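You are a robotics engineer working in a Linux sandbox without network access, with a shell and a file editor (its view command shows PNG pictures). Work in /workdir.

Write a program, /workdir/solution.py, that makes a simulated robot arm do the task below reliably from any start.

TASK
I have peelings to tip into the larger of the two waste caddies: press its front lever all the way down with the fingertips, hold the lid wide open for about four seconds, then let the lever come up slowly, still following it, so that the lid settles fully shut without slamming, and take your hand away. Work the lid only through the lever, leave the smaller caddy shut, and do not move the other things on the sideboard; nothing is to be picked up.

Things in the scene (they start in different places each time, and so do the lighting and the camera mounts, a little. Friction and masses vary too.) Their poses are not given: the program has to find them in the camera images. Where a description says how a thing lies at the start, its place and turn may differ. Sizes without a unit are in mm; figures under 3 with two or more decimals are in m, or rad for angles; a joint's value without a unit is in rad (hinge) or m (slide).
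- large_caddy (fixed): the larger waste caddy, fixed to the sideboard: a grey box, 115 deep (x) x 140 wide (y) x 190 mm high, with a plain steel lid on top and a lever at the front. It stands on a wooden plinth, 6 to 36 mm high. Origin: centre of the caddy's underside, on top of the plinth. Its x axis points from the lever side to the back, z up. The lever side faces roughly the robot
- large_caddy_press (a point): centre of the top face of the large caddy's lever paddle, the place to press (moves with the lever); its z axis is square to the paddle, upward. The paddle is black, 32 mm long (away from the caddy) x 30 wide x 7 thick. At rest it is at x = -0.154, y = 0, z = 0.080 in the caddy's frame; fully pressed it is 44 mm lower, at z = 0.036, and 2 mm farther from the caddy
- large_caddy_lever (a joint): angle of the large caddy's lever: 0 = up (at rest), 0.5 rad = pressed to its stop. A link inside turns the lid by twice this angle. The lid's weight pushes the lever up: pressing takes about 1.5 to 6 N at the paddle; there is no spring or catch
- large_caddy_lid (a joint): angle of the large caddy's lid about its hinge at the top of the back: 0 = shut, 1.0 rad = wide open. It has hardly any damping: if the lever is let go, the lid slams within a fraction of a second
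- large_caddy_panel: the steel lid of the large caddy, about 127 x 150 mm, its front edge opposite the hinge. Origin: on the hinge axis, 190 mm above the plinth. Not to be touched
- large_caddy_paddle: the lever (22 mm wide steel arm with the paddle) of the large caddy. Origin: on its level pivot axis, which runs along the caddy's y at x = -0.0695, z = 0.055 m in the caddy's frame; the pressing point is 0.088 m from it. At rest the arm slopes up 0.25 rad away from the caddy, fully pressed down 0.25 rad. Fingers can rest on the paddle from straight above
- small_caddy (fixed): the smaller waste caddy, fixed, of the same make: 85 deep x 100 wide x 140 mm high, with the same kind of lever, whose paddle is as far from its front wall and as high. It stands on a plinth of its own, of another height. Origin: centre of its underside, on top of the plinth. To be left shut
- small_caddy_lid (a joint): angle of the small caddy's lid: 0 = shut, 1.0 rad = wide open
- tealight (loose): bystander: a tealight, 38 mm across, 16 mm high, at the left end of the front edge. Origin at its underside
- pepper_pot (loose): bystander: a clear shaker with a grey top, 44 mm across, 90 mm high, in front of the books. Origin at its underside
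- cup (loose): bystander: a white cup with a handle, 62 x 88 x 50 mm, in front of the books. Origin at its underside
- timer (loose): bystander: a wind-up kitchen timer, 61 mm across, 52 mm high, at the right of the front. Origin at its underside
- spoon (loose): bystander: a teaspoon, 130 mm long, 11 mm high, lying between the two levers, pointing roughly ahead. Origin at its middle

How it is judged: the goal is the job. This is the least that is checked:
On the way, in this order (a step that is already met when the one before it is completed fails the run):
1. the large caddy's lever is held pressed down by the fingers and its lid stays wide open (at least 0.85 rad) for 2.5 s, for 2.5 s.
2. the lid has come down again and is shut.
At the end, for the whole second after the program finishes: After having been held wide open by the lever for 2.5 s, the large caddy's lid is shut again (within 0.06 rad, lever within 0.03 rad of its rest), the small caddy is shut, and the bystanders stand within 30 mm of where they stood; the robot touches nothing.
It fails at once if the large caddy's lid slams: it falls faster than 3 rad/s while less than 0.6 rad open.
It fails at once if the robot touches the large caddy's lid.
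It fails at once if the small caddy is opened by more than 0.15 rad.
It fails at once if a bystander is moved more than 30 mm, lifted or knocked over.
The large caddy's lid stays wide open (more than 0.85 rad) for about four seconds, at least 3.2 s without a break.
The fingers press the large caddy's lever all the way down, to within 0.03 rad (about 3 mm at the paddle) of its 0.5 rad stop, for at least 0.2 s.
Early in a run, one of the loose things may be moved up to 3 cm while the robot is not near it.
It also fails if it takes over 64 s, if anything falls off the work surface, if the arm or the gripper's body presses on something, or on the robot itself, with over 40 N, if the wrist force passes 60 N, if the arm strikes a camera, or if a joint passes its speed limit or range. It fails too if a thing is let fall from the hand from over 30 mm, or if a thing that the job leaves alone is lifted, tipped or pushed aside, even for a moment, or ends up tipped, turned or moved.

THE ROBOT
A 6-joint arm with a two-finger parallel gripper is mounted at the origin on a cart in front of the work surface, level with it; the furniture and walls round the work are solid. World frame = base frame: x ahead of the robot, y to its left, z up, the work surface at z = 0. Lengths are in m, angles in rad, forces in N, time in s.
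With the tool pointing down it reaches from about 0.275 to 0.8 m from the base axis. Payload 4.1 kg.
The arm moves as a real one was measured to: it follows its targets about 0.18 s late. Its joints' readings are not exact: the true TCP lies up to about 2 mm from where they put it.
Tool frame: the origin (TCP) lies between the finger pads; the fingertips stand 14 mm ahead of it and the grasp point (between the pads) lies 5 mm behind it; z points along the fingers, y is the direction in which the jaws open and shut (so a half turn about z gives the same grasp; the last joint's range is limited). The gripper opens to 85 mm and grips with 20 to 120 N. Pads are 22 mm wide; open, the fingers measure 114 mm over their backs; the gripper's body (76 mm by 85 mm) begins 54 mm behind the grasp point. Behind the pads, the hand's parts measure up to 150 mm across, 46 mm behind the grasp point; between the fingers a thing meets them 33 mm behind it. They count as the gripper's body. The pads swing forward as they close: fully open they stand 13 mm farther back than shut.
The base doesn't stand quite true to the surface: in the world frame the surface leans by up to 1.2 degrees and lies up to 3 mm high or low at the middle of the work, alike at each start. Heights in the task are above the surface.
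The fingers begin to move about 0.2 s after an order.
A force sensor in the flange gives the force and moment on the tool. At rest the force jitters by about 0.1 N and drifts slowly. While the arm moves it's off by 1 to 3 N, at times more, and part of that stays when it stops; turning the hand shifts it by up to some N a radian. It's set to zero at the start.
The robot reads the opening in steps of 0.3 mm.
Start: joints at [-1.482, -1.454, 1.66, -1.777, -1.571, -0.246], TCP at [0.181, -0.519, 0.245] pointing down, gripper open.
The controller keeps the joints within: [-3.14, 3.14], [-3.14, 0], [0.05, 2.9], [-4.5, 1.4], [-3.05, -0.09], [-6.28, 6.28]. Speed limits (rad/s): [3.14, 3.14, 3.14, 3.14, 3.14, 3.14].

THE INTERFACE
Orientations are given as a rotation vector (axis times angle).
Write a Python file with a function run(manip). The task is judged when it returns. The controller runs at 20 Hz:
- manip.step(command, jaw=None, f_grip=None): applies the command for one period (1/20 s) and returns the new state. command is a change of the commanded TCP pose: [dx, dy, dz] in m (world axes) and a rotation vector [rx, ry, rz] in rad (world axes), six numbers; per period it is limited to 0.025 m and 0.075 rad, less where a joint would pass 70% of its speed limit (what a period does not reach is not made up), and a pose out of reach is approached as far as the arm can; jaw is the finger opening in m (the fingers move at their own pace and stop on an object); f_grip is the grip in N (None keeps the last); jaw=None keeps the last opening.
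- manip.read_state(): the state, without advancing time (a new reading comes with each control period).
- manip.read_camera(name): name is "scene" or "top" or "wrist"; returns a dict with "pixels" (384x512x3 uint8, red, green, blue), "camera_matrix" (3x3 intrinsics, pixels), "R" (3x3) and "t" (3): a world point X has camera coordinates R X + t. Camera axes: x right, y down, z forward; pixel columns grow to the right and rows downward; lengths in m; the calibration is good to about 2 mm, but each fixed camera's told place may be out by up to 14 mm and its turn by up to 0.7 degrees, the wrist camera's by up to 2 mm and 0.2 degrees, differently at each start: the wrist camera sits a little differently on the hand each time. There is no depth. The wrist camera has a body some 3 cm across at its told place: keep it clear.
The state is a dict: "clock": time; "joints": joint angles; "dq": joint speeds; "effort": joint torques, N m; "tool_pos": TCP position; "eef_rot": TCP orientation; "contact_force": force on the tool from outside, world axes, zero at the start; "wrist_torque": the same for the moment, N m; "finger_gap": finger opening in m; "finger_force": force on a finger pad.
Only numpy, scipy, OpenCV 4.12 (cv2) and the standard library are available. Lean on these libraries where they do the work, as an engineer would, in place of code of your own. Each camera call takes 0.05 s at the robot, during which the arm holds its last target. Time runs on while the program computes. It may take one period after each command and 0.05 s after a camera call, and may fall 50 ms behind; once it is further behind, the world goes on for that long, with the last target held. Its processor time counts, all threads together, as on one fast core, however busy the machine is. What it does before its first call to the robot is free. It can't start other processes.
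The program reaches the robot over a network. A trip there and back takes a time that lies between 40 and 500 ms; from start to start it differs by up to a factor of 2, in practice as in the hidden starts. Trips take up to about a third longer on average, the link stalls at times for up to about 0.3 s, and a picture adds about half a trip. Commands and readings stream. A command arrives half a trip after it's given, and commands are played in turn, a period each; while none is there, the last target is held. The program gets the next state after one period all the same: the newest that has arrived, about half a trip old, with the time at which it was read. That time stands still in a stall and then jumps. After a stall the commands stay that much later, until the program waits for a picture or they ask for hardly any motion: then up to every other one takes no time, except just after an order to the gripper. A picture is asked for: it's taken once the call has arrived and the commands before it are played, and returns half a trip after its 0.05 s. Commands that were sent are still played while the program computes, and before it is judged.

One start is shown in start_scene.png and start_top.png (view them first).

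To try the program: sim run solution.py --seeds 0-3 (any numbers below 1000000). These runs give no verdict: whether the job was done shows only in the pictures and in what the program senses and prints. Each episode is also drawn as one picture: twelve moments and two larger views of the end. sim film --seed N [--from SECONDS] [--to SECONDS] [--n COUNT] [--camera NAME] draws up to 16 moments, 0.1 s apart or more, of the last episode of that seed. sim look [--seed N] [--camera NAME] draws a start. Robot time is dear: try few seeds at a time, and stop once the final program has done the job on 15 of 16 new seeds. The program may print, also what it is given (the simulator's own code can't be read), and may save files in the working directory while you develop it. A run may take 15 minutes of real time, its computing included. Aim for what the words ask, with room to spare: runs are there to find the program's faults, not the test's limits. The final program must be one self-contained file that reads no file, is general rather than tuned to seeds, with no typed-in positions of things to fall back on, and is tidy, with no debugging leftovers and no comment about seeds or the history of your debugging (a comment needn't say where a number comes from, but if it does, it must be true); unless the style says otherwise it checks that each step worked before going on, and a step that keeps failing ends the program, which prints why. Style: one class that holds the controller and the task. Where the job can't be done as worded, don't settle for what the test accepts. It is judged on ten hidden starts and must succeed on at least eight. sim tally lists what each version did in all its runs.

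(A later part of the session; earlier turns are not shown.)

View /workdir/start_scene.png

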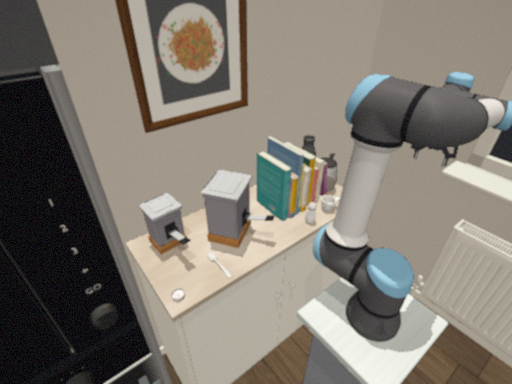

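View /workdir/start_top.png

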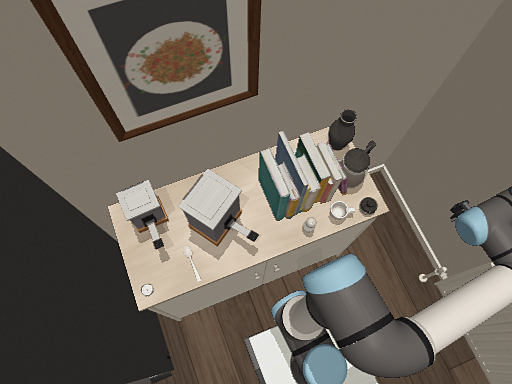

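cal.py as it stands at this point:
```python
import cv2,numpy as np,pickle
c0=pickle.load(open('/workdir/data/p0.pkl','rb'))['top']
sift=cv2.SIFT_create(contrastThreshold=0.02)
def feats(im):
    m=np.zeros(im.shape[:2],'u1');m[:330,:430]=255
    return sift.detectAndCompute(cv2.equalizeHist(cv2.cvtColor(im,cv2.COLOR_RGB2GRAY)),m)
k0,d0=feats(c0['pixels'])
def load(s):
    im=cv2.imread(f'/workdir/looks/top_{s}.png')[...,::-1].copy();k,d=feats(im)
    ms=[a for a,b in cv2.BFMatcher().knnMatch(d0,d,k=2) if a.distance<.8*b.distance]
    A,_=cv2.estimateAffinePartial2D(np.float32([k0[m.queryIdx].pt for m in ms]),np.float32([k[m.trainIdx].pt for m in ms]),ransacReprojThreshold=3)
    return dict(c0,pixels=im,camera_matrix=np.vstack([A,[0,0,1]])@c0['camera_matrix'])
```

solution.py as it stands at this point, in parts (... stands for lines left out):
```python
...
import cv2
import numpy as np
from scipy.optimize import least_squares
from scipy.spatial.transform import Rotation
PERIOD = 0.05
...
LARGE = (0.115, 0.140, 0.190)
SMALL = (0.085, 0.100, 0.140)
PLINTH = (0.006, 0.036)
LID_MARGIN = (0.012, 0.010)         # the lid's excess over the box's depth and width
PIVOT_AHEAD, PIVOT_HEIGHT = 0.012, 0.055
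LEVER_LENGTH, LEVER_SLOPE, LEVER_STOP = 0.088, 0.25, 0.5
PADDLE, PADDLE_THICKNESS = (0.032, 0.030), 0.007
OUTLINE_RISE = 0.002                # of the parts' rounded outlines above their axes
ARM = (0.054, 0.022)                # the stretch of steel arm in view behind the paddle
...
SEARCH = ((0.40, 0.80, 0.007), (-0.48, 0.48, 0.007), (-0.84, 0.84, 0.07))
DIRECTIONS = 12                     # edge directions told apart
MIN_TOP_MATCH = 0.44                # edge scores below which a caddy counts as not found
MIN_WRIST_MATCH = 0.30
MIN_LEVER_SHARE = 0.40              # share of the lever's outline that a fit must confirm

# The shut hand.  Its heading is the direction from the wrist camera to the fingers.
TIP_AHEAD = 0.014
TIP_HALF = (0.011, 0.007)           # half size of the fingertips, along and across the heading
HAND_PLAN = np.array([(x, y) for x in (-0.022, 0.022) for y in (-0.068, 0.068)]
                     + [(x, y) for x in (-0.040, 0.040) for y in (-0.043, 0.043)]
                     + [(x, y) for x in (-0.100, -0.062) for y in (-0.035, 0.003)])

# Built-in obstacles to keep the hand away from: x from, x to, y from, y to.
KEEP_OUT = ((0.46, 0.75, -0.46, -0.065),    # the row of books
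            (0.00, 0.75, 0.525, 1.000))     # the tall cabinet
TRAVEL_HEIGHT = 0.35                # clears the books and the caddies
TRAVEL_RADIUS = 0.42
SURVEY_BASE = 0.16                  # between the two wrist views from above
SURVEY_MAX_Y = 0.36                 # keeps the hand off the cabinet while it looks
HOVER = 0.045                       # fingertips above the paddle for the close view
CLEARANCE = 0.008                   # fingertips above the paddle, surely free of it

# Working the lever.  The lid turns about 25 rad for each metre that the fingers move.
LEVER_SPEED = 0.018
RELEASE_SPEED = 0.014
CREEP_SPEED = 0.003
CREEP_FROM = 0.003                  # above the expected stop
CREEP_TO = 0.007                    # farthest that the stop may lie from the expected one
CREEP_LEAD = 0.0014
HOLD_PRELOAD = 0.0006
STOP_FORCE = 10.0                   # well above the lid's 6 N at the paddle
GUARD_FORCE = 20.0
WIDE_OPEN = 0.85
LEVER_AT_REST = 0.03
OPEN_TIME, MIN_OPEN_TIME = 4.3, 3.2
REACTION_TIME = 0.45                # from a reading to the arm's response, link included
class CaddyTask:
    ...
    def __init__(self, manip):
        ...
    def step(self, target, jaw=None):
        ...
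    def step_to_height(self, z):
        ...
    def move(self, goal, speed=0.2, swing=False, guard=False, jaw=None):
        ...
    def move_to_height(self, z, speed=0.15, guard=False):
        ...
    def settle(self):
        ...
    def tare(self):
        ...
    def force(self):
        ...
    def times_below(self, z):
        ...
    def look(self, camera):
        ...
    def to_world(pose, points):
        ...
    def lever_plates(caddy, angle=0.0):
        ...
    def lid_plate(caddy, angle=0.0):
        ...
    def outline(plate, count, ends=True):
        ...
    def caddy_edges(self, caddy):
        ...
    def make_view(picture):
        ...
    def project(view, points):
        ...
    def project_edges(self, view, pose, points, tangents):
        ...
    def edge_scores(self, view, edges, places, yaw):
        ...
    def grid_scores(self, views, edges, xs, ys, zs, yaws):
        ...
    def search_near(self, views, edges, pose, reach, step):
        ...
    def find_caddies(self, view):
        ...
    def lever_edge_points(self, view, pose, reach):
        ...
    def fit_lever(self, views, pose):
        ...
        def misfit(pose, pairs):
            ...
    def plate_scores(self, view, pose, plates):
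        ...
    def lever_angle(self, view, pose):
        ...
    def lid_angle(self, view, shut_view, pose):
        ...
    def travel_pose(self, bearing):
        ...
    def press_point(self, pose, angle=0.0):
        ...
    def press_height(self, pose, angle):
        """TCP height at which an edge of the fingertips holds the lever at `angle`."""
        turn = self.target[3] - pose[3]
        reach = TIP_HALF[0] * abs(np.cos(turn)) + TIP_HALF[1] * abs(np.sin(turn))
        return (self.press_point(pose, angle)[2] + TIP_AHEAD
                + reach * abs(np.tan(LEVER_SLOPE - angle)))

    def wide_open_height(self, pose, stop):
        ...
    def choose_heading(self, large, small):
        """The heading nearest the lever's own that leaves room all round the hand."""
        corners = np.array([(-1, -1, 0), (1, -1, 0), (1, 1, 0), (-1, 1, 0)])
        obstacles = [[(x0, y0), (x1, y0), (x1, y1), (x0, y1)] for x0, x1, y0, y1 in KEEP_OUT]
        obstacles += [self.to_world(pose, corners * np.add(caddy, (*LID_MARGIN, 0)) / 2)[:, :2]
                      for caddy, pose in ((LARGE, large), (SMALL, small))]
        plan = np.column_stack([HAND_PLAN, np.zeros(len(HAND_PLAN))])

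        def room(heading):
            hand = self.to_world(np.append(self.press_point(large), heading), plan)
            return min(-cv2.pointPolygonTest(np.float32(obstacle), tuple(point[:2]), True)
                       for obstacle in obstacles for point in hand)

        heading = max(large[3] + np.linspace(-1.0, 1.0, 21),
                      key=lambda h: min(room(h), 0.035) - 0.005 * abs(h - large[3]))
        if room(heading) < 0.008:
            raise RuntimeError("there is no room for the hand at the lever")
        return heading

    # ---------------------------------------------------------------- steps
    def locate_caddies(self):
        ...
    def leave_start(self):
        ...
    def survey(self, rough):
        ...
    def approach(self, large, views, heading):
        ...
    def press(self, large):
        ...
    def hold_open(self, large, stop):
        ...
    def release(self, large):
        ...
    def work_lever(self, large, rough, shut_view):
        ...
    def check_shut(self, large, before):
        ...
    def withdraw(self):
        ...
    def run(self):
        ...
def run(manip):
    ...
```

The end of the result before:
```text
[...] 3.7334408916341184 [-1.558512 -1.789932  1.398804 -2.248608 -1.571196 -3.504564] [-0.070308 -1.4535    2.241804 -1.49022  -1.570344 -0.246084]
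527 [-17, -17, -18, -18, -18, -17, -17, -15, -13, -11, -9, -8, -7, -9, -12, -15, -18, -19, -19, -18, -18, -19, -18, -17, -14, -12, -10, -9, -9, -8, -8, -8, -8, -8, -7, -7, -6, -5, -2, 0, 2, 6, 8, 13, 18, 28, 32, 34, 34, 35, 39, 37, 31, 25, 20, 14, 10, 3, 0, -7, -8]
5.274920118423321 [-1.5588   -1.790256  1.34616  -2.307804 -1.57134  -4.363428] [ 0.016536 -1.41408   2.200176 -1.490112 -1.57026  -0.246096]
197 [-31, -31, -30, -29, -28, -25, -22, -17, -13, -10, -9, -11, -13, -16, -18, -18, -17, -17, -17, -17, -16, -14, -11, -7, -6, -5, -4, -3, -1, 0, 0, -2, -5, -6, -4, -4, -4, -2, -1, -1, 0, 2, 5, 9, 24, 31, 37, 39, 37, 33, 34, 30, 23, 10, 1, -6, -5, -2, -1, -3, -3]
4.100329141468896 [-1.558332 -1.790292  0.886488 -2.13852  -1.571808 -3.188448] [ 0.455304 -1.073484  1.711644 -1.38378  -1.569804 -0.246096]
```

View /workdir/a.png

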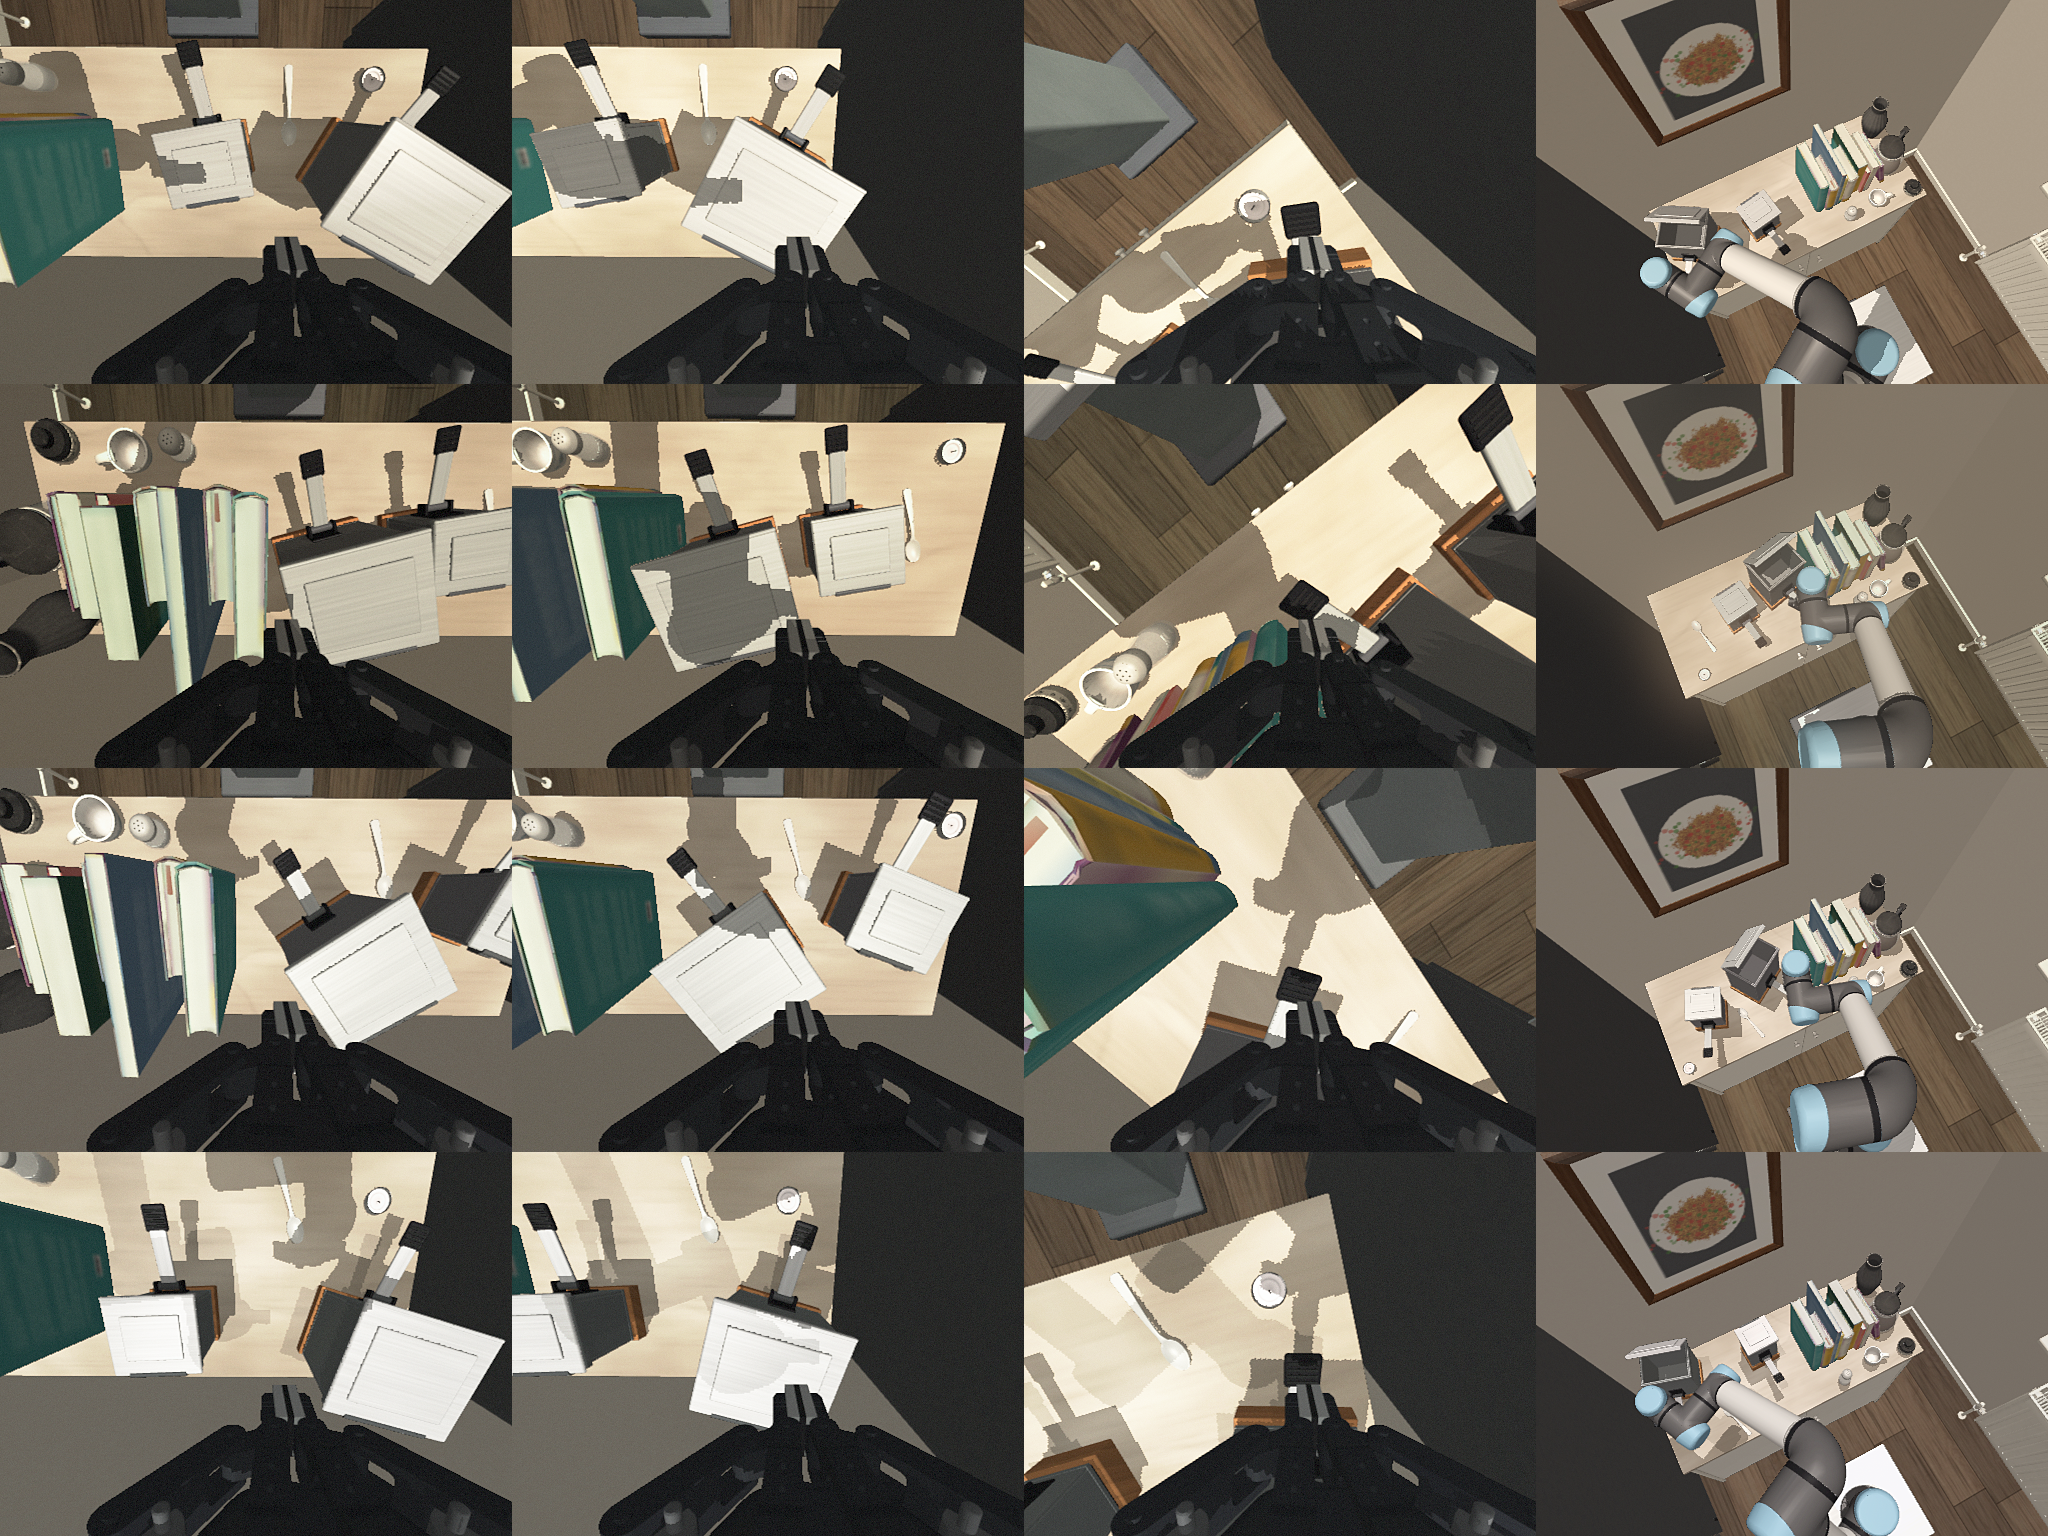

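```bash
cd /workdir; python3 - <<'E'
s=open('solution.py').read()
a=s.index("HAND_PLAN = ");b=s.index("# Built-in obstacles")
s=s[:a]+'''TIP_SINK = 0.002                    # measured: how much lower they bear than sharp tips would
HAND_PLAN = (((0.0, 0.0), (0.044, 0.136)),          # centre and size, from above, of the links,
             ((0.0, 0.0), (0.080, 0.086)),          # the body
             ((-0.081, -0.016), (0.038, 0.038)))    # and the wrist camera

'''+s[b:]
s=s.replace("[2] + TIP_AHEAD\n","[2] + TIP_AHEAD - TIP_SINK\n")
s=s.replace('''        plan = np.column_stack([HAND_PLAN, np.zeros(len(HAND_PLAN))])

        def room(heading):
            hand = self.to_world(np.append(self.press_point(large), heading), plan)
            return min(-cv2.pointPolygonTest(np.float32(obstacle), tuple(point[:2]), True)
                       for obstacle in obstacles for point in hand)
''','''        obstacles = np.float32(obstacles)
        rim = np.vstack(np.linspace(corners, np.roll(corners, 1, 0), 10, endpoint=False))[:, :2]
        plan = np.vstack([centre + rim * size / 2 for centre, size in HAND_PLAN])
        plan = np.column_stack([plan, np.zeros(len(plan))])

        def room(heading):
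            hand = self.to_world(np.append(self.press_point(large, LEVER_STOP), heading), plan)
            return min(-cv2.pointPolygonTest(obstacle, tuple(point[:2]), True)
                       for obstacle in obstacles for point in hand)
''')
s=s.replace('''            raise RuntimeError("there is no room for the hand at the lever")
''','''            raise RuntimeError("there is no room for the hand at the lever")
        print(f"Hand turned {heading - large[3]:+.1f} rad from the lever, "
              f"with {1000 * room(heading):.0f} mm of room.")
''')
s=s.replace("HOVER = 0.045 ","HOVER = 0.050 ").replace("CLEARANCE = 0.008 ","CLEARANCE = 0.010 ")
open('solution.py','w').write(s)
E
cat > t3.py <<'E'
import cal,solution as S,numpy as np,time,io,contextlib
T=S.CaddyTask.__new__(S.CaddyTask);R=[]
for s in range(160):
    L,Sm=T.find_caddies(T.make_view(cal.load(s)));o=np.array([-.01,0,0,0]);f=io.StringIO();t=time.time()
    with contextlib.redirect_stdout(f): T.choose_heading(L[0]+o,Sm[0]+o)
    w=f.getvalue().split();R.append((int(w[8]),float(w[2]),s,round(time.time()-t,2)))
print(sorted(R)[:15]);print(sum(abs(r[1])>.05 for r in R))
E
python3 t3.py; cat solution.py
```

```text
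"""Open the larger waste caddy by its lever, hold it open, and let it shut gently.

The caddies are found by matching a model of their edges, first in the top camera
and then in the wrist camera.  The shut fingertips press the paddle from above until
the force sensor feels the lever's stop, and follow the lever slowly up again.

A caddy's pose is (x, y, z, yaw) of its origin in the world frame.
"""
import cv2
import numpy as np
from scipy.optimize import least_squares
from scipy.spatial.transform import Rotation

PERIOD = 0.05

# Caddies: depth, width and height of the box, and what their lids and levers share.
LARGE = (0.115, 0.140, 0.190)
SMALL = (0.085, 0.100, 0.140)
PLINTH = (0.006, 0.036)
LID_MARGIN = (0.012, 0.010)         # the lid's excess over the box's depth and width
PIVOT_AHEAD, PIVOT_HEIGHT = 0.012, 0.055
LEVER_LENGTH, LEVER_SLOPE, LEVER_STOP = 0.088, 0.25, 0.5
PADDLE, PADDLE_THICKNESS = (0.032, 0.030), 0.007
OUTLINE_RISE = 0.002                # of the parts' rounded outlines above their axes
ARM = (0.054, 0.022)                # the stretch of steel arm in view behind the paddle

# Where a caddy is searched for: x, y and yaw, as (from, to, step).
SEARCH = ((0.40, 0.80, 0.007), (-0.48, 0.48, 0.007), (-0.84, 0.84, 0.07))
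DIRECTIONS = 12                     # edge directions told apart
MIN_TOP_MATCH = 0.44                # edge scores below which a caddy counts as not found
MIN_WRIST_MATCH = 0.30
MIN_LEVER_SHARE = 0.40              # share of the lever's outline that a fit must confirm

# The shut hand.  Its heading is the direction from the wrist camera to the fingers.
TIP_AHEAD = 0.014
TIP_HALF = (0.011, 0.007)           # half size of the fingertips, along and across the heading
TIP_SINK = 0.002                    # measured: how much lower they bear than sharp tips would
HAND_PLAN = (((0.0, 0.0), (0.044, 0.136)),          # centre and size, from above, of the links,
             ((0.0, 0.0), (0.080, 0.086)),          # the body
             ((-0.081, -0.016), (0.038, 0.038)))    # and the wrist camera

# Built-in obstacles to keep the hand away from: x from, x to, y from, y to.
KEEP_OUT = ((0.46, 0.75, -0.46, -0.065),    # the row of books
            (0.00, 0.75, 0.525, 1.000))     # the tall cabinet
TRAVEL_HEIGHT = 0.35                # clears the books and the caddies
TRAVEL_RADIUS = 0.42
SURVEY_BASE = 0.16                  # between the two wrist views from above
SURVEY_MAX_Y = 0.36                 # keeps the hand off the cabinet while it looks
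HOVER = 0.050                       # fingertips above the paddle for the close view
CLEARANCE = 0.010                   # fingertips above the paddle, surely free of it

# Working the lever.  The lid turns about 25 rad for each metre that the fingers move.
LEVER_SPEED = 0.018
RELEASE_SPEED = 0.014
CREEP_SPEED = 0.003
CREEP_FROM = 0.003                  # above the expected stop
CREEP_TO = 0.007                    # farthest that the stop may lie from the expected one
CREEP_LEAD = 0.0014
HOLD_PRELOAD = 0.0006
STOP_FORCE = 10.0                   # well above the lid's 6 N at the paddle
GUARD_FORCE = 20.0
WIDE_OPEN = 0.85
LEVER_AT_REST = 0.03
OPEN_TIME, MIN_OPEN_TIME = 4.3, 3.2
REACTION_TIME = 0.45                # from a reading to the arm's response, link included


class CaddyTask:
    """The arm's controller, the perception and the steps of the job."""

    def __init__(self, manip):
        self.manip = manip
        self.state = manip.read_state()
        tool_x = Rotation.from_rotvec(self.state["eef_rot"]).apply([1.0, 0.0, 0.0])
        heading = np.arctan2(-tool_x[1], -tool_x[0])
        # The hand always points down, so its target is (x, y, z, heading).  The heading
        # is unwrapped such that it turns along with the base on the way to the work.
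        self.target = np.append(self.state["tool_pos"], heading % (2 * np.pi) - 2 * np.pi)
        self.force_zero = np.zeros(3)
        self.heights = []           # (time, measured TCP height)

    # ----------------------------------------------------------- controller

    def step(self, target, jaw=None):
        change = target - self.target
        self.state = self.manip.step([*change[:3], 0.0, 0.0, change[3]], jaw=jaw)
        self.target = np.array(target, float)
        self.heights.append((self.state["clock"], self.state["tool_pos"][2]))

    def step_to_height(self, z):
        self.step(np.array([*self.target[:2], z, self.target[3]]))

    def move(self, goal, speed=0.2, swing=False, guard=False, jaw=None):
        """Move smoothly to `goal`: in a line, or with `swing` in an arc about the base.

        With `guard`, a large force ends the move, which then returns False.
        """
        ends = np.array([self.target, goal], float)
        duration = max(np.linalg.norm(ends[1, :3] - ends[0, :3]) / speed,
                       abs(ends[1, 3] - ends[0, 3]) / 0.8, 0.6)
        if swing:
            ends[:, 0], ends[:, 1] = np.hypot(*ends[:, :2].T), np.arctan2(ends[:, 1], ends[:, 0])
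        for phase in np.linspace(0.0, np.pi, int(duration / PERIOD) + 2)[1:]:
            target = ends[0] + (ends[1] - ends[0]) * (1 - np.cos(phase)) / 2
            if swing:
                target[:2] = target[0] * np.cos(target[1]), target[0] * np.sin(target[1])
            self.step(target, jaw)
            if guard and np.linalg.norm(self.force()) > GUARD_FORCE:
                return False
        return True

    def move_to_height(self, z, speed=0.15, guard=False):
        return self.move([*self.target[:2], z, self.target[3]], speed, guard=guard)

    def settle(self):
        """Hold the target until the arm is seen to rest there."""
        for _ in range(60):
            self.step(self.target)
            if (np.linalg.norm(self.state["tool_pos"] - self.target[:3]) < 0.001
                    and np.abs(self.state["dq"]).max() < 0.008):
                return
        raise RuntimeError("the arm did not come to rest at its target")

    def tare(self):
        """Come to rest and take the force read there as zero."""
        self.settle()
        self.force_zero = np.array(self.state["contact_force"])

    def force(self):
        return self.state["contact_force"] - self.force_zero

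    def times_below(self, z):
        return [clock for clock, height in self.heights if height < z]

    def look(self, camera):
        view = self.make_view(self.manip.read_camera(camera))
        self.state = self.manip.read_state()
        if camera == "wrist":       # the hand hides the rows from the fingertips down
            tip = self.to_world(self.target, [[-TIP_HALF[0], 0.0, -TIP_AHEAD]])
            view["last_row"] = int(self.project(view, tip)[0, 1]) - 6
            for edges in view["edges"]:
                edges[view["last_row"]:] = 0.0
        return view

    # ---------------------------------------------------------------- model

    @staticmethod
    def to_world(pose, points):
        return Rotation.from_euler("z", pose[3]).apply(points) + pose[:3]

    @staticmethod
    def lever_plates(caddy, angle=0.0):
        """Paddle and arm as flat plates (centre, axes, size) in the caddy's frame."""
        axes = Rotation.from_euler("y", LEVER_SLOPE - angle).as_matrix()
        pivot = np.array([-caddy[0] / 2 - PIVOT_AHEAD, 0.0, PIVOT_HEIGHT])
        face = pivot + OUTLINE_RISE * axes[:, 2]
        arm_middle = LEVER_LENGTH - PADDLE[0] / 2 - ARM[0] / 2
        return [(face - LEVER_LENGTH * axes[:, 0], axes, np.array(PADDLE)),
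                (face - arm_middle * axes[:, 0], axes, np.array(ARM))]

    @staticmethod
    def lid_plate(caddy, angle=0.0):
        """The lid as a flat plate (centre, axes, size) in the caddy's frame."""
        axes = Rotation.from_euler("y", angle).as_matrix()
        size = np.add(caddy[:2], LID_MARGIN)
        hinge = np.array([size[0] / 2, 0.0, caddy[2]])
        return hinge + axes @ [-size[0] / 2, 0.0, OUTLINE_RISE], axes, size

    @staticmethod
    def outline(plate, count, ends=True):
        """`count` points on each edge of a plate, and the edges' anticlockwise directions."""
        centre, axes, size = plate
        points, tangents = [], []
        for axis in (0, 1) if ends else (1,):
            for normal in (-axes[:, axis], axes[:, axis]):
                tangent = np.cross(axes[:, 2], normal)
                along = np.linspace(-0.75, 0.75, count) * size[1 - axis] / 2
                points.append(centre + normal * size[axis] / 2 + np.outer(along, tangent))
                tangents.append(np.tile(tangent, (count, 1)))
        return np.vstack(points), np.vstack(tangents)

    def caddy_edges(self, caddy):
        """The outlines of a shut caddy's lid, paddle and arm."""
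        paddle, arm = self.lever_plates(caddy)
        parts = [self.outline(self.lid_plate(caddy), 8), self.outline(paddle, 4),
                 self.outline(arm, 4, ends=False)]
        return tuple(np.vstack(part) for part in zip(*parts))

    # ----------------------------------------------------------- perception

    @staticmethod
    def make_view(picture):
        """A picture's projection matrix, log image and edge strength by direction."""
        image = np.log(picture["pixels"].astype(np.float32) + 12.0)
        smooth = cv2.GaussianBlur(image, (0, 0), 0.8)
        gx = cv2.Sobel(smooth, cv2.CV_32F, 1, 0, scale=1 / 8)
        gy = cv2.Sobel(smooth, cv2.CV_32F, 0, 1, scale=1 / 8)
        xx, xy, yy = (cv2.transform(g, np.ones((1, 3))) for g in (gx * gx, gx * gy, gy * gy))
        size = np.sqrt(xx + yy)
        direction = np.arctan2(2 * xy, xx - yy) / 2
        strength = size / (size + 0.06)
        edges = [strength * np.cos(direction - np.float32(k * np.pi / DIRECTIONS)) ** 8
                 for k in range(DIRECTIONS)]
        return {"P": picture["camera_matrix"] @ np.column_stack([picture["R"], picture["t"]]),
                "grey": smooth.mean(2),
                "edges": [cv2.GaussianBlur(e, (0, 0), 0.8) for e in edges],
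                "last_row": image.shape[0]}

    @staticmethod
    def project(view, points):
        h = points @ view["P"][:, :3].T + view["P"][:, 3]
        return h[:, :2] / h[:, 2:]

    def project_edges(self, view, pose, points, tangents):
        """Pixels of outline points, and the outline's outward normals in the picture."""
        pixels = self.project(view, self.to_world(pose, points))
        along = self.project(view, self.to_world(pose, points + 0.01 * tangents)) - pixels
        along /= np.linalg.norm(along, axis=1, keepdims=True)
        return pixels, np.column_stack([-along[:, 1], along[:, 0]])

    def edge_scores(self, view, edges, places, yaw):
        """How well the picture's edges bear out a model at each of `places` (0 to 1)."""
        _, across = self.project_edges(view, np.append(places.mean(0), yaw), *edges)
        bins = np.rint(np.arctan2(across[:, 1], across[:, 0]) * DIRECTIONS / np.pi)
        offsets = Rotation.from_euler("z", yaw).apply(edges[0]) @ view["P"][:, :3].T
        origins = np.float32(view["P"][:, :3] @ places.T + view["P"][:, 3:])
        total = np.zeros(len(places), np.float32)
        for offset, k in zip(np.float32(offsets), bins.astype(int) % DIRECTIONS):
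            u, v, w = (origins + offset[:, None])[:, None]
            total += cv2.remap(view["edges"][k], u / w, v / w, cv2.INTER_LINEAR)[0]
        return total / len(offsets)

    def grid_scores(self, views, edges, xs, ys, zs, yaws):
        """The best pose, over `yaws`, at each place of a grid, and its score."""
        places = np.stack(np.meshgrid(xs, ys, zs), -1).reshape(-1, 3)
        scores = np.array([np.mean([self.edge_scores(v, edges, places, yaw) for v in views], 0)
                           for yaw in yaws])
        return np.column_stack([places, np.asarray(yaws)[scores.argmax(0)]]), scores.max(0)

    def search_near(self, views, edges, pose, reach, step):
        """The best pose within `reach` of `pose`, on a grid and then on a finer one."""
        reach, step = np.array(reach), np.array(step)
        for _ in range(2):
            axes = [p + s * np.arange(-n, n + 1)
                    for p, s, n in zip(pose, step, np.rint(reach / step))]
            poses, scores = self.grid_scores(views, edges, *axes)
            pose, reach, step = poses[scores.argmax()], np.minimum(step, reach), step / 3
        return pose, float(scores.max())

    def find_caddies(self, view):
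        """(pose, score) of the large and of the small caddy in an overall view."""
        xs, ys, yaws = (np.arange(*axis) for axis in SEARCH)
        found = []
        for caddy in (LARGE, SMALL):
            edges = self.caddy_edges(caddy)
            poses, scores = self.grid_scores([view], edges, xs, ys, [np.mean(PLINTH)], yaws)
            peaks = []
            for _ in range(4):
                peak = poses[scores.argmax()]
                peaks.append(self.search_near([view], edges, peak, (0.006, 0.006, 0.015, 0.07),
                                              (0.003, 0.003, 0.015, 0.07)))
                scores[np.linalg.norm(poses[:, :2] - peak[:2], axis=1) < 0.04] = 0.0
            found.append(peaks)
        pairs = [(large, small) for large in found[0] for small in found[1]
                 if np.linalg.norm(large[0][:2] - small[0][:2]) > (LARGE[1] + SMALL[1]) / 2]
        return max(pairs, key=lambda pair: pair[0][1] + pair[1][1])

    def lever_edge_points(self, view, pose, reach):
        """Pair points of the lever's outline with the steps in brightness next to them.

        The paddle is darker than what surrounds it; the arm may be darker or brighter.
        """
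        paddle, arm = self.lever_plates(LARGE)
        on_paddle, on_arm = self.outline(paddle, 10), self.outline(arm, 6, ends=False)
        points, tangents = (np.vstack(part) for part in zip(on_paddle, on_arm))
        pixels, across = self.project_edges(view, pose, points, tangents)
        shifts = np.arange(-reach, reach + 0.01, 0.25)
        lines = np.float32(pixels[:, None] + shifts[:, None] * across[:, None])
        profiles = cv2.remap(view["grey"], lines[..., 0], lines[..., 1], cv2.INTER_CUBIC)
        slopes = np.gradient(profiles, shifts, axis=1)
        slopes[len(on_paddle[0]):] = np.abs(slopes[len(on_paddle[0]):])
        best = slopes.argmax(1)
        seen = ((slopes.max(1) > 0.05) & (best > 0) & (best < len(shifts) - 1)
                & (pixels[:, 1] < view["last_row"]))
        found = lines[np.arange(len(best)), best]
        return points[seen], found[seen], across[seen]

    def fit_lever(self, views, pose):
        """Fit the resting lever to wrist views; also the share of its outline confirmed."""
        def misfit(pose, pairs):
            return np.concatenate([
                np.sum((self.project(view, self.to_world(pose, points)) - found) * across, 1)
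                for view, (points, found, across) in zip(views, pairs)])

        for reach in (5.0, 3.0, 2.0):
            pairs = [self.lever_edge_points(view, pose, reach) for view in views]
            if sum(len(pair[0]) for pair in pairs) < 10:
                return pose, 0.0
            fit = least_squares(misfit, pose, args=(pairs,), loss="soft_l1", f_scale=0.5,
                                x_scale=(0.001, 0.001, 0.001, 0.01))
            pose = fit.x
        return pose, np.sum(np.abs(fit.fun) < 1.0) / (52 * len(views))

    def plate_scores(self, view, pose, plates):
        return np.array([self.edge_scores(view, self.outline(plate, 12), pose[None, :3], pose[3])[0]
                         for plate in plates])

    def lever_angle(self, view, pose):
        """The lever angle that best explains a close view of the paddle."""
        angles = np.arange(-0.1, LEVER_STOP, 0.005)
        paddles = [self.lever_plates(LARGE, angle)[0] for angle in angles]
        return angles[self.plate_scores(view, pose, paddles).argmax()]

    def lid_angle(self, view, shut_view, pose):
        """The lid angle that best explains the edges that are new since `shut_view`."""
        angles = np.arange(0.0, 1.11, 0.02)
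        lids = [self.lid_plate(LARGE, angle) for angle in angles]
        gain = self.plate_scores(view, pose, lids) - self.plate_scores(shut_view, pose, lids)
        return angles[gain.argmax()] if gain.max() > 0.05 else 0.0

    # ------------------------------------------------------------- planning

    def travel_pose(self, bearing):
        return [TRAVEL_RADIUS * np.cos(bearing), TRAVEL_RADIUS * np.sin(bearing),
                TRAVEL_HEIGHT, self.target[3]]

    def press_point(self, pose, angle=0.0):
        centre, axes, _ = self.lever_plates(LARGE, angle)[0]
        return self.to_world(pose, centre + axes[:, 2] * (PADDLE_THICKNESS / 2 - OUTLINE_RISE))

    def press_height(self, pose, angle):
        """TCP height at which an edge of the fingertips holds the lever at `angle`."""
        turn = self.target[3] - pose[3]
        reach = TIP_HALF[0] * abs(np.cos(turn)) + TIP_HALF[1] * abs(np.sin(turn))
        return (self.press_point(pose, angle)[2] + TIP_AHEAD - TIP_SINK
                + reach * abs(np.tan(LEVER_SLOPE - angle)))

    def wide_open_height(self, pose, stop):
        """TCP height below which the lid is wide open, given the height at the stop."""
        return stop + self.press_height(pose, WIDE_OPEN / 2) - self.press_height(pose, LEVER_STOP)

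    def choose_heading(self, large, small):
        """The heading nearest the lever's own that leaves room all round the hand."""
        corners = np.array([(-1, -1, 0), (1, -1, 0), (1, 1, 0), (-1, 1, 0)])
        obstacles = [[(x0, y0), (x1, y0), (x1, y1), (x0, y1)] for x0, x1, y0, y1 in KEEP_OUT]
        obstacles += [self.to_world(pose, corners * np.add(caddy, (*LID_MARGIN, 0)) / 2)[:, :2]
                      for caddy, pose in ((LARGE, large), (SMALL, small))]
        obstacles = np.float32(obstacles)
        rim = np.vstack(np.linspace(corners, np.roll(corners, 1, 0), 10, endpoint=False))[:, :2]
        plan = np.vstack([centre + rim * size / 2 for centre, size in HAND_PLAN])
        plan = np.column_stack([plan, np.zeros(len(plan))])

        def room(heading):
            hand = self.to_world(np.append(self.press_point(large, LEVER_STOP), heading), plan)
            return min(-cv2.pointPolygonTest(obstacle, tuple(point[:2]), True)
                       for obstacle in obstacles for point in hand)

        heading = max(large[3] + np.linspace(-1.0, 1.0, 21),
                      key=lambda h: min(room(h), 0.035) - 0.005 * abs(h - large[3]))
        if room(heading) < 0.008:
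            raise RuntimeError("there is no room for the hand at the lever")
        print(f"Hand turned {heading - large[3]:+.1f} rad from the lever, "
              f"with {1000 * room(heading):.0f} mm of room.")
        return heading

    # ---------------------------------------------------------------- steps

    def locate_caddies(self):
        """Rough poses of the large and the small caddy, and the top view that gave them."""
        for _ in range(3):
            view = self.look("top")
            (large, large_match), (small, small_match) = self.find_caddies(view)
            if min(large_match, small_match) > MIN_TOP_MATCH:
                return large, small, view
        raise RuntimeError("the top camera does not show both caddies")

    def leave_start(self):
        """Rise to the travel height while the fingers shut."""
        self.move(self.travel_pose(np.arctan2(self.target[1], self.target[0])), jaw=0.0)

    def survey(self, rough):
        """Look down on the large caddy from two sides; return its pose and the views."""
        x, y, _ = self.to_world(rough, [-0.04, 0.0, 0.0])
        start = np.array([*rough[:2], np.mean(PLINTH), rough[3]])
        for shift in (0.0, 0.03):
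            left = min(y + SURVEY_BASE / 2, SURVEY_MAX_Y) - shift
            views = []
            for side in (left - SURVEY_BASE, left):
                self.move([x - shift, side, TRAVEL_HEIGHT, 0.0], swing=True)
                self.settle()
                views.append(self.look("wrist"))
            pose, match = self.search_near(views, self.caddy_edges(LARGE), start,
                                           (0.045, 0.045, 0.028, 0.09), (0.003, 0.003, 0.004, 0.03))
            pose, share = self.fit_lever(views, pose)
            print(f"Large caddy at {pose.round(3)}: match {match:.2f}, lever {share:.2f}.")
            if match > MIN_WRIST_MATCH and share > MIN_LEVER_SHARE:
                return pose, views
        raise RuntimeError("the wrist camera does not confirm the large caddy")

    def approach(self, large, views, heading):
        """Hover over the paddle; return the pose refined from there and the close view."""
        self.move([*self.press_point(large, LEVER_STOP)[:2], TRAVEL_HEIGHT, heading])
        self.tare()
        if self.state["finger_gap"] > 0.003:
            raise RuntimeError("the fingers did not shut")
        if not self.move_to_height(self.press_height(large, 0.0) + HOVER, 0.1, guard=True):
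            raise RuntimeError("the hand met something on its way down to the lever")
        self.settle()
        for _ in range(2):
            close = self.look("wrist")
            refined, share = self.fit_lever(views + [close], large)
            moved = np.linalg.norm(self.press_point(refined) - self.press_point(large))
            if share > MIN_LEVER_SHARE and moved < 0.006:
                return refined, close
        raise RuntimeError("the paddle is not where it was seen from above")

    def press(self, large):
        """Press the lever down to its stop; return the TCP height there, or None."""
        expected = self.press_height(large, LEVER_STOP)
        if not self.move_to_height(expected + CREEP_FROM, LEVER_SPEED, guard=True):
            return None
        deadline = self.state["clock"] + 8.0
        while self.force()[2] < STOP_FORCE:
            height = self.state["tool_pos"][2]
            if height < expected - CREEP_TO or self.state["clock"] > deadline:
                return None
            # Leading the measured height by little bounds the force, whatever the link's lag.
            lower = max(self.target[2] - CREEP_SPEED * PERIOD, height - CREEP_LEAD)
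            self.step_to_height(min(lower, self.target[2]))
        stop = self.state["tool_pos"][2]
        print(f"Stop felt {1000 * (stop - expected):+.1f} mm from where it was expected.")
        return stop if stop < expected + CREEP_TO else None

    def hold_open(self, large, stop):
        """Rest on the stop until the lid has been open long enough; return a top view of it."""
        self.step_to_height(stop - HOLD_PRELOAD)
        wide = self.wide_open_height(large, stop)
        release = (self.times_below(wide)[0] + OPEN_TIME
                   - REACTION_TIME - (wide - self.target[2]) / RELEASE_SPEED)
        view = self.look("top")
        while self.state["clock"] < release:
            self.step(self.target)
        return view

    def release(self, large):
        """Follow the lever up at an even, slow pace, then rise clear of it."""
        rest = self.press_height(large, 0.0)
        while self.target[2] < rest + CLEARANCE:
            self.step_to_height(self.target[2] + RELEASE_SPEED * PERIOD)
        self.move_to_height(rest + HOVER, 0.05)
        self.settle()

    def work_lever(self, large, rough, shut_view):
        """Press, hold and release once.  Return what went wrong, or None."""
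        self.move([*self.press_point(large, LEVER_STOP)[:2],
                   self.press_height(large, 0.0) + CLEARANCE, self.target[3]], 0.05)
        self.tare()
        self.heights.clear()
        stop = self.press(large)
        open_view = None if stop is None else self.hold_open(large, stop)
        self.release(large)
        if stop is None:
            return "the lever's stop was not felt where it should be"
        angle = self.lid_angle(open_view, shut_view, rough)
        duration = np.ptp(self.times_below(self.wide_open_height(large, stop)))
        print(f"Lid seen {angle:.2f} rad open; held wide open for {duration:.1f} s.")
        if angle < WIDE_OPEN:
            return "the lid was not seen wide open"
        return None if duration > MIN_OPEN_TIME else "the lid was not open for long enough"

    def check_shut(self, large, before):
        """The link ties the lid to the lever, so a lever back at rest means a shut lid."""
        for _ in range(3):
            angle = self.lever_angle(self.look("wrist"), large) - self.lever_angle(before, large)
            if abs(angle) < LEVER_AT_REST:
                print(f"Lever back at rest ({angle:+.3f} rad): the lid is shut.")
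                return
        raise RuntimeError(f"the lever stayed {angle:.2f} rad from its rest")

    def withdraw(self):
        """Rise straight up, then draw back towards the robot."""
        self.move_to_height(TRAVEL_HEIGHT)
        self.move(self.travel_pose(0.0), swing=True)
        self.settle()

    def run(self):
        rough, small, shut_view = self.locate_caddies()
        self.leave_start()
        large, views = self.survey(rough)
        small[:2] += large[:2] - rough[:2]      # the top camera's error is common to both
        heading = self.choose_heading(large, small)
        try:
            large, close = self.approach(large, views, heading)
            for _ in range(2):
                fault = self.work_lever(large, rough, shut_view)
                self.check_shut(large, close)
                if fault is None:
                    return
                print(f"Attempt failed: {fault}.")
            raise RuntimeError(fault)
        finally:
            self.withdraw()


def run(manip):
    try:
        CaddyTask(manip).run()
        print("Done.")
    except RuntimeError as reason:
        print(f"Stopped: {reason}.")
Traceback (most recent call last):
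  File "/workdir/t3.py", line 5, in <module>
    with contextlib.redirect_stdout(f): T.choose_heading(L[0]+o,Sm[0]+o)
                                        ~~~~~~~~~~~~~~~~^^^^^^^^^^^^^^^^
  File "/workdir/solution.py", line 361, in choose_heading
    raise RuntimeError("there is no room for the hand at the lever")
RuntimeError: there is no room for the hand at the lever
```

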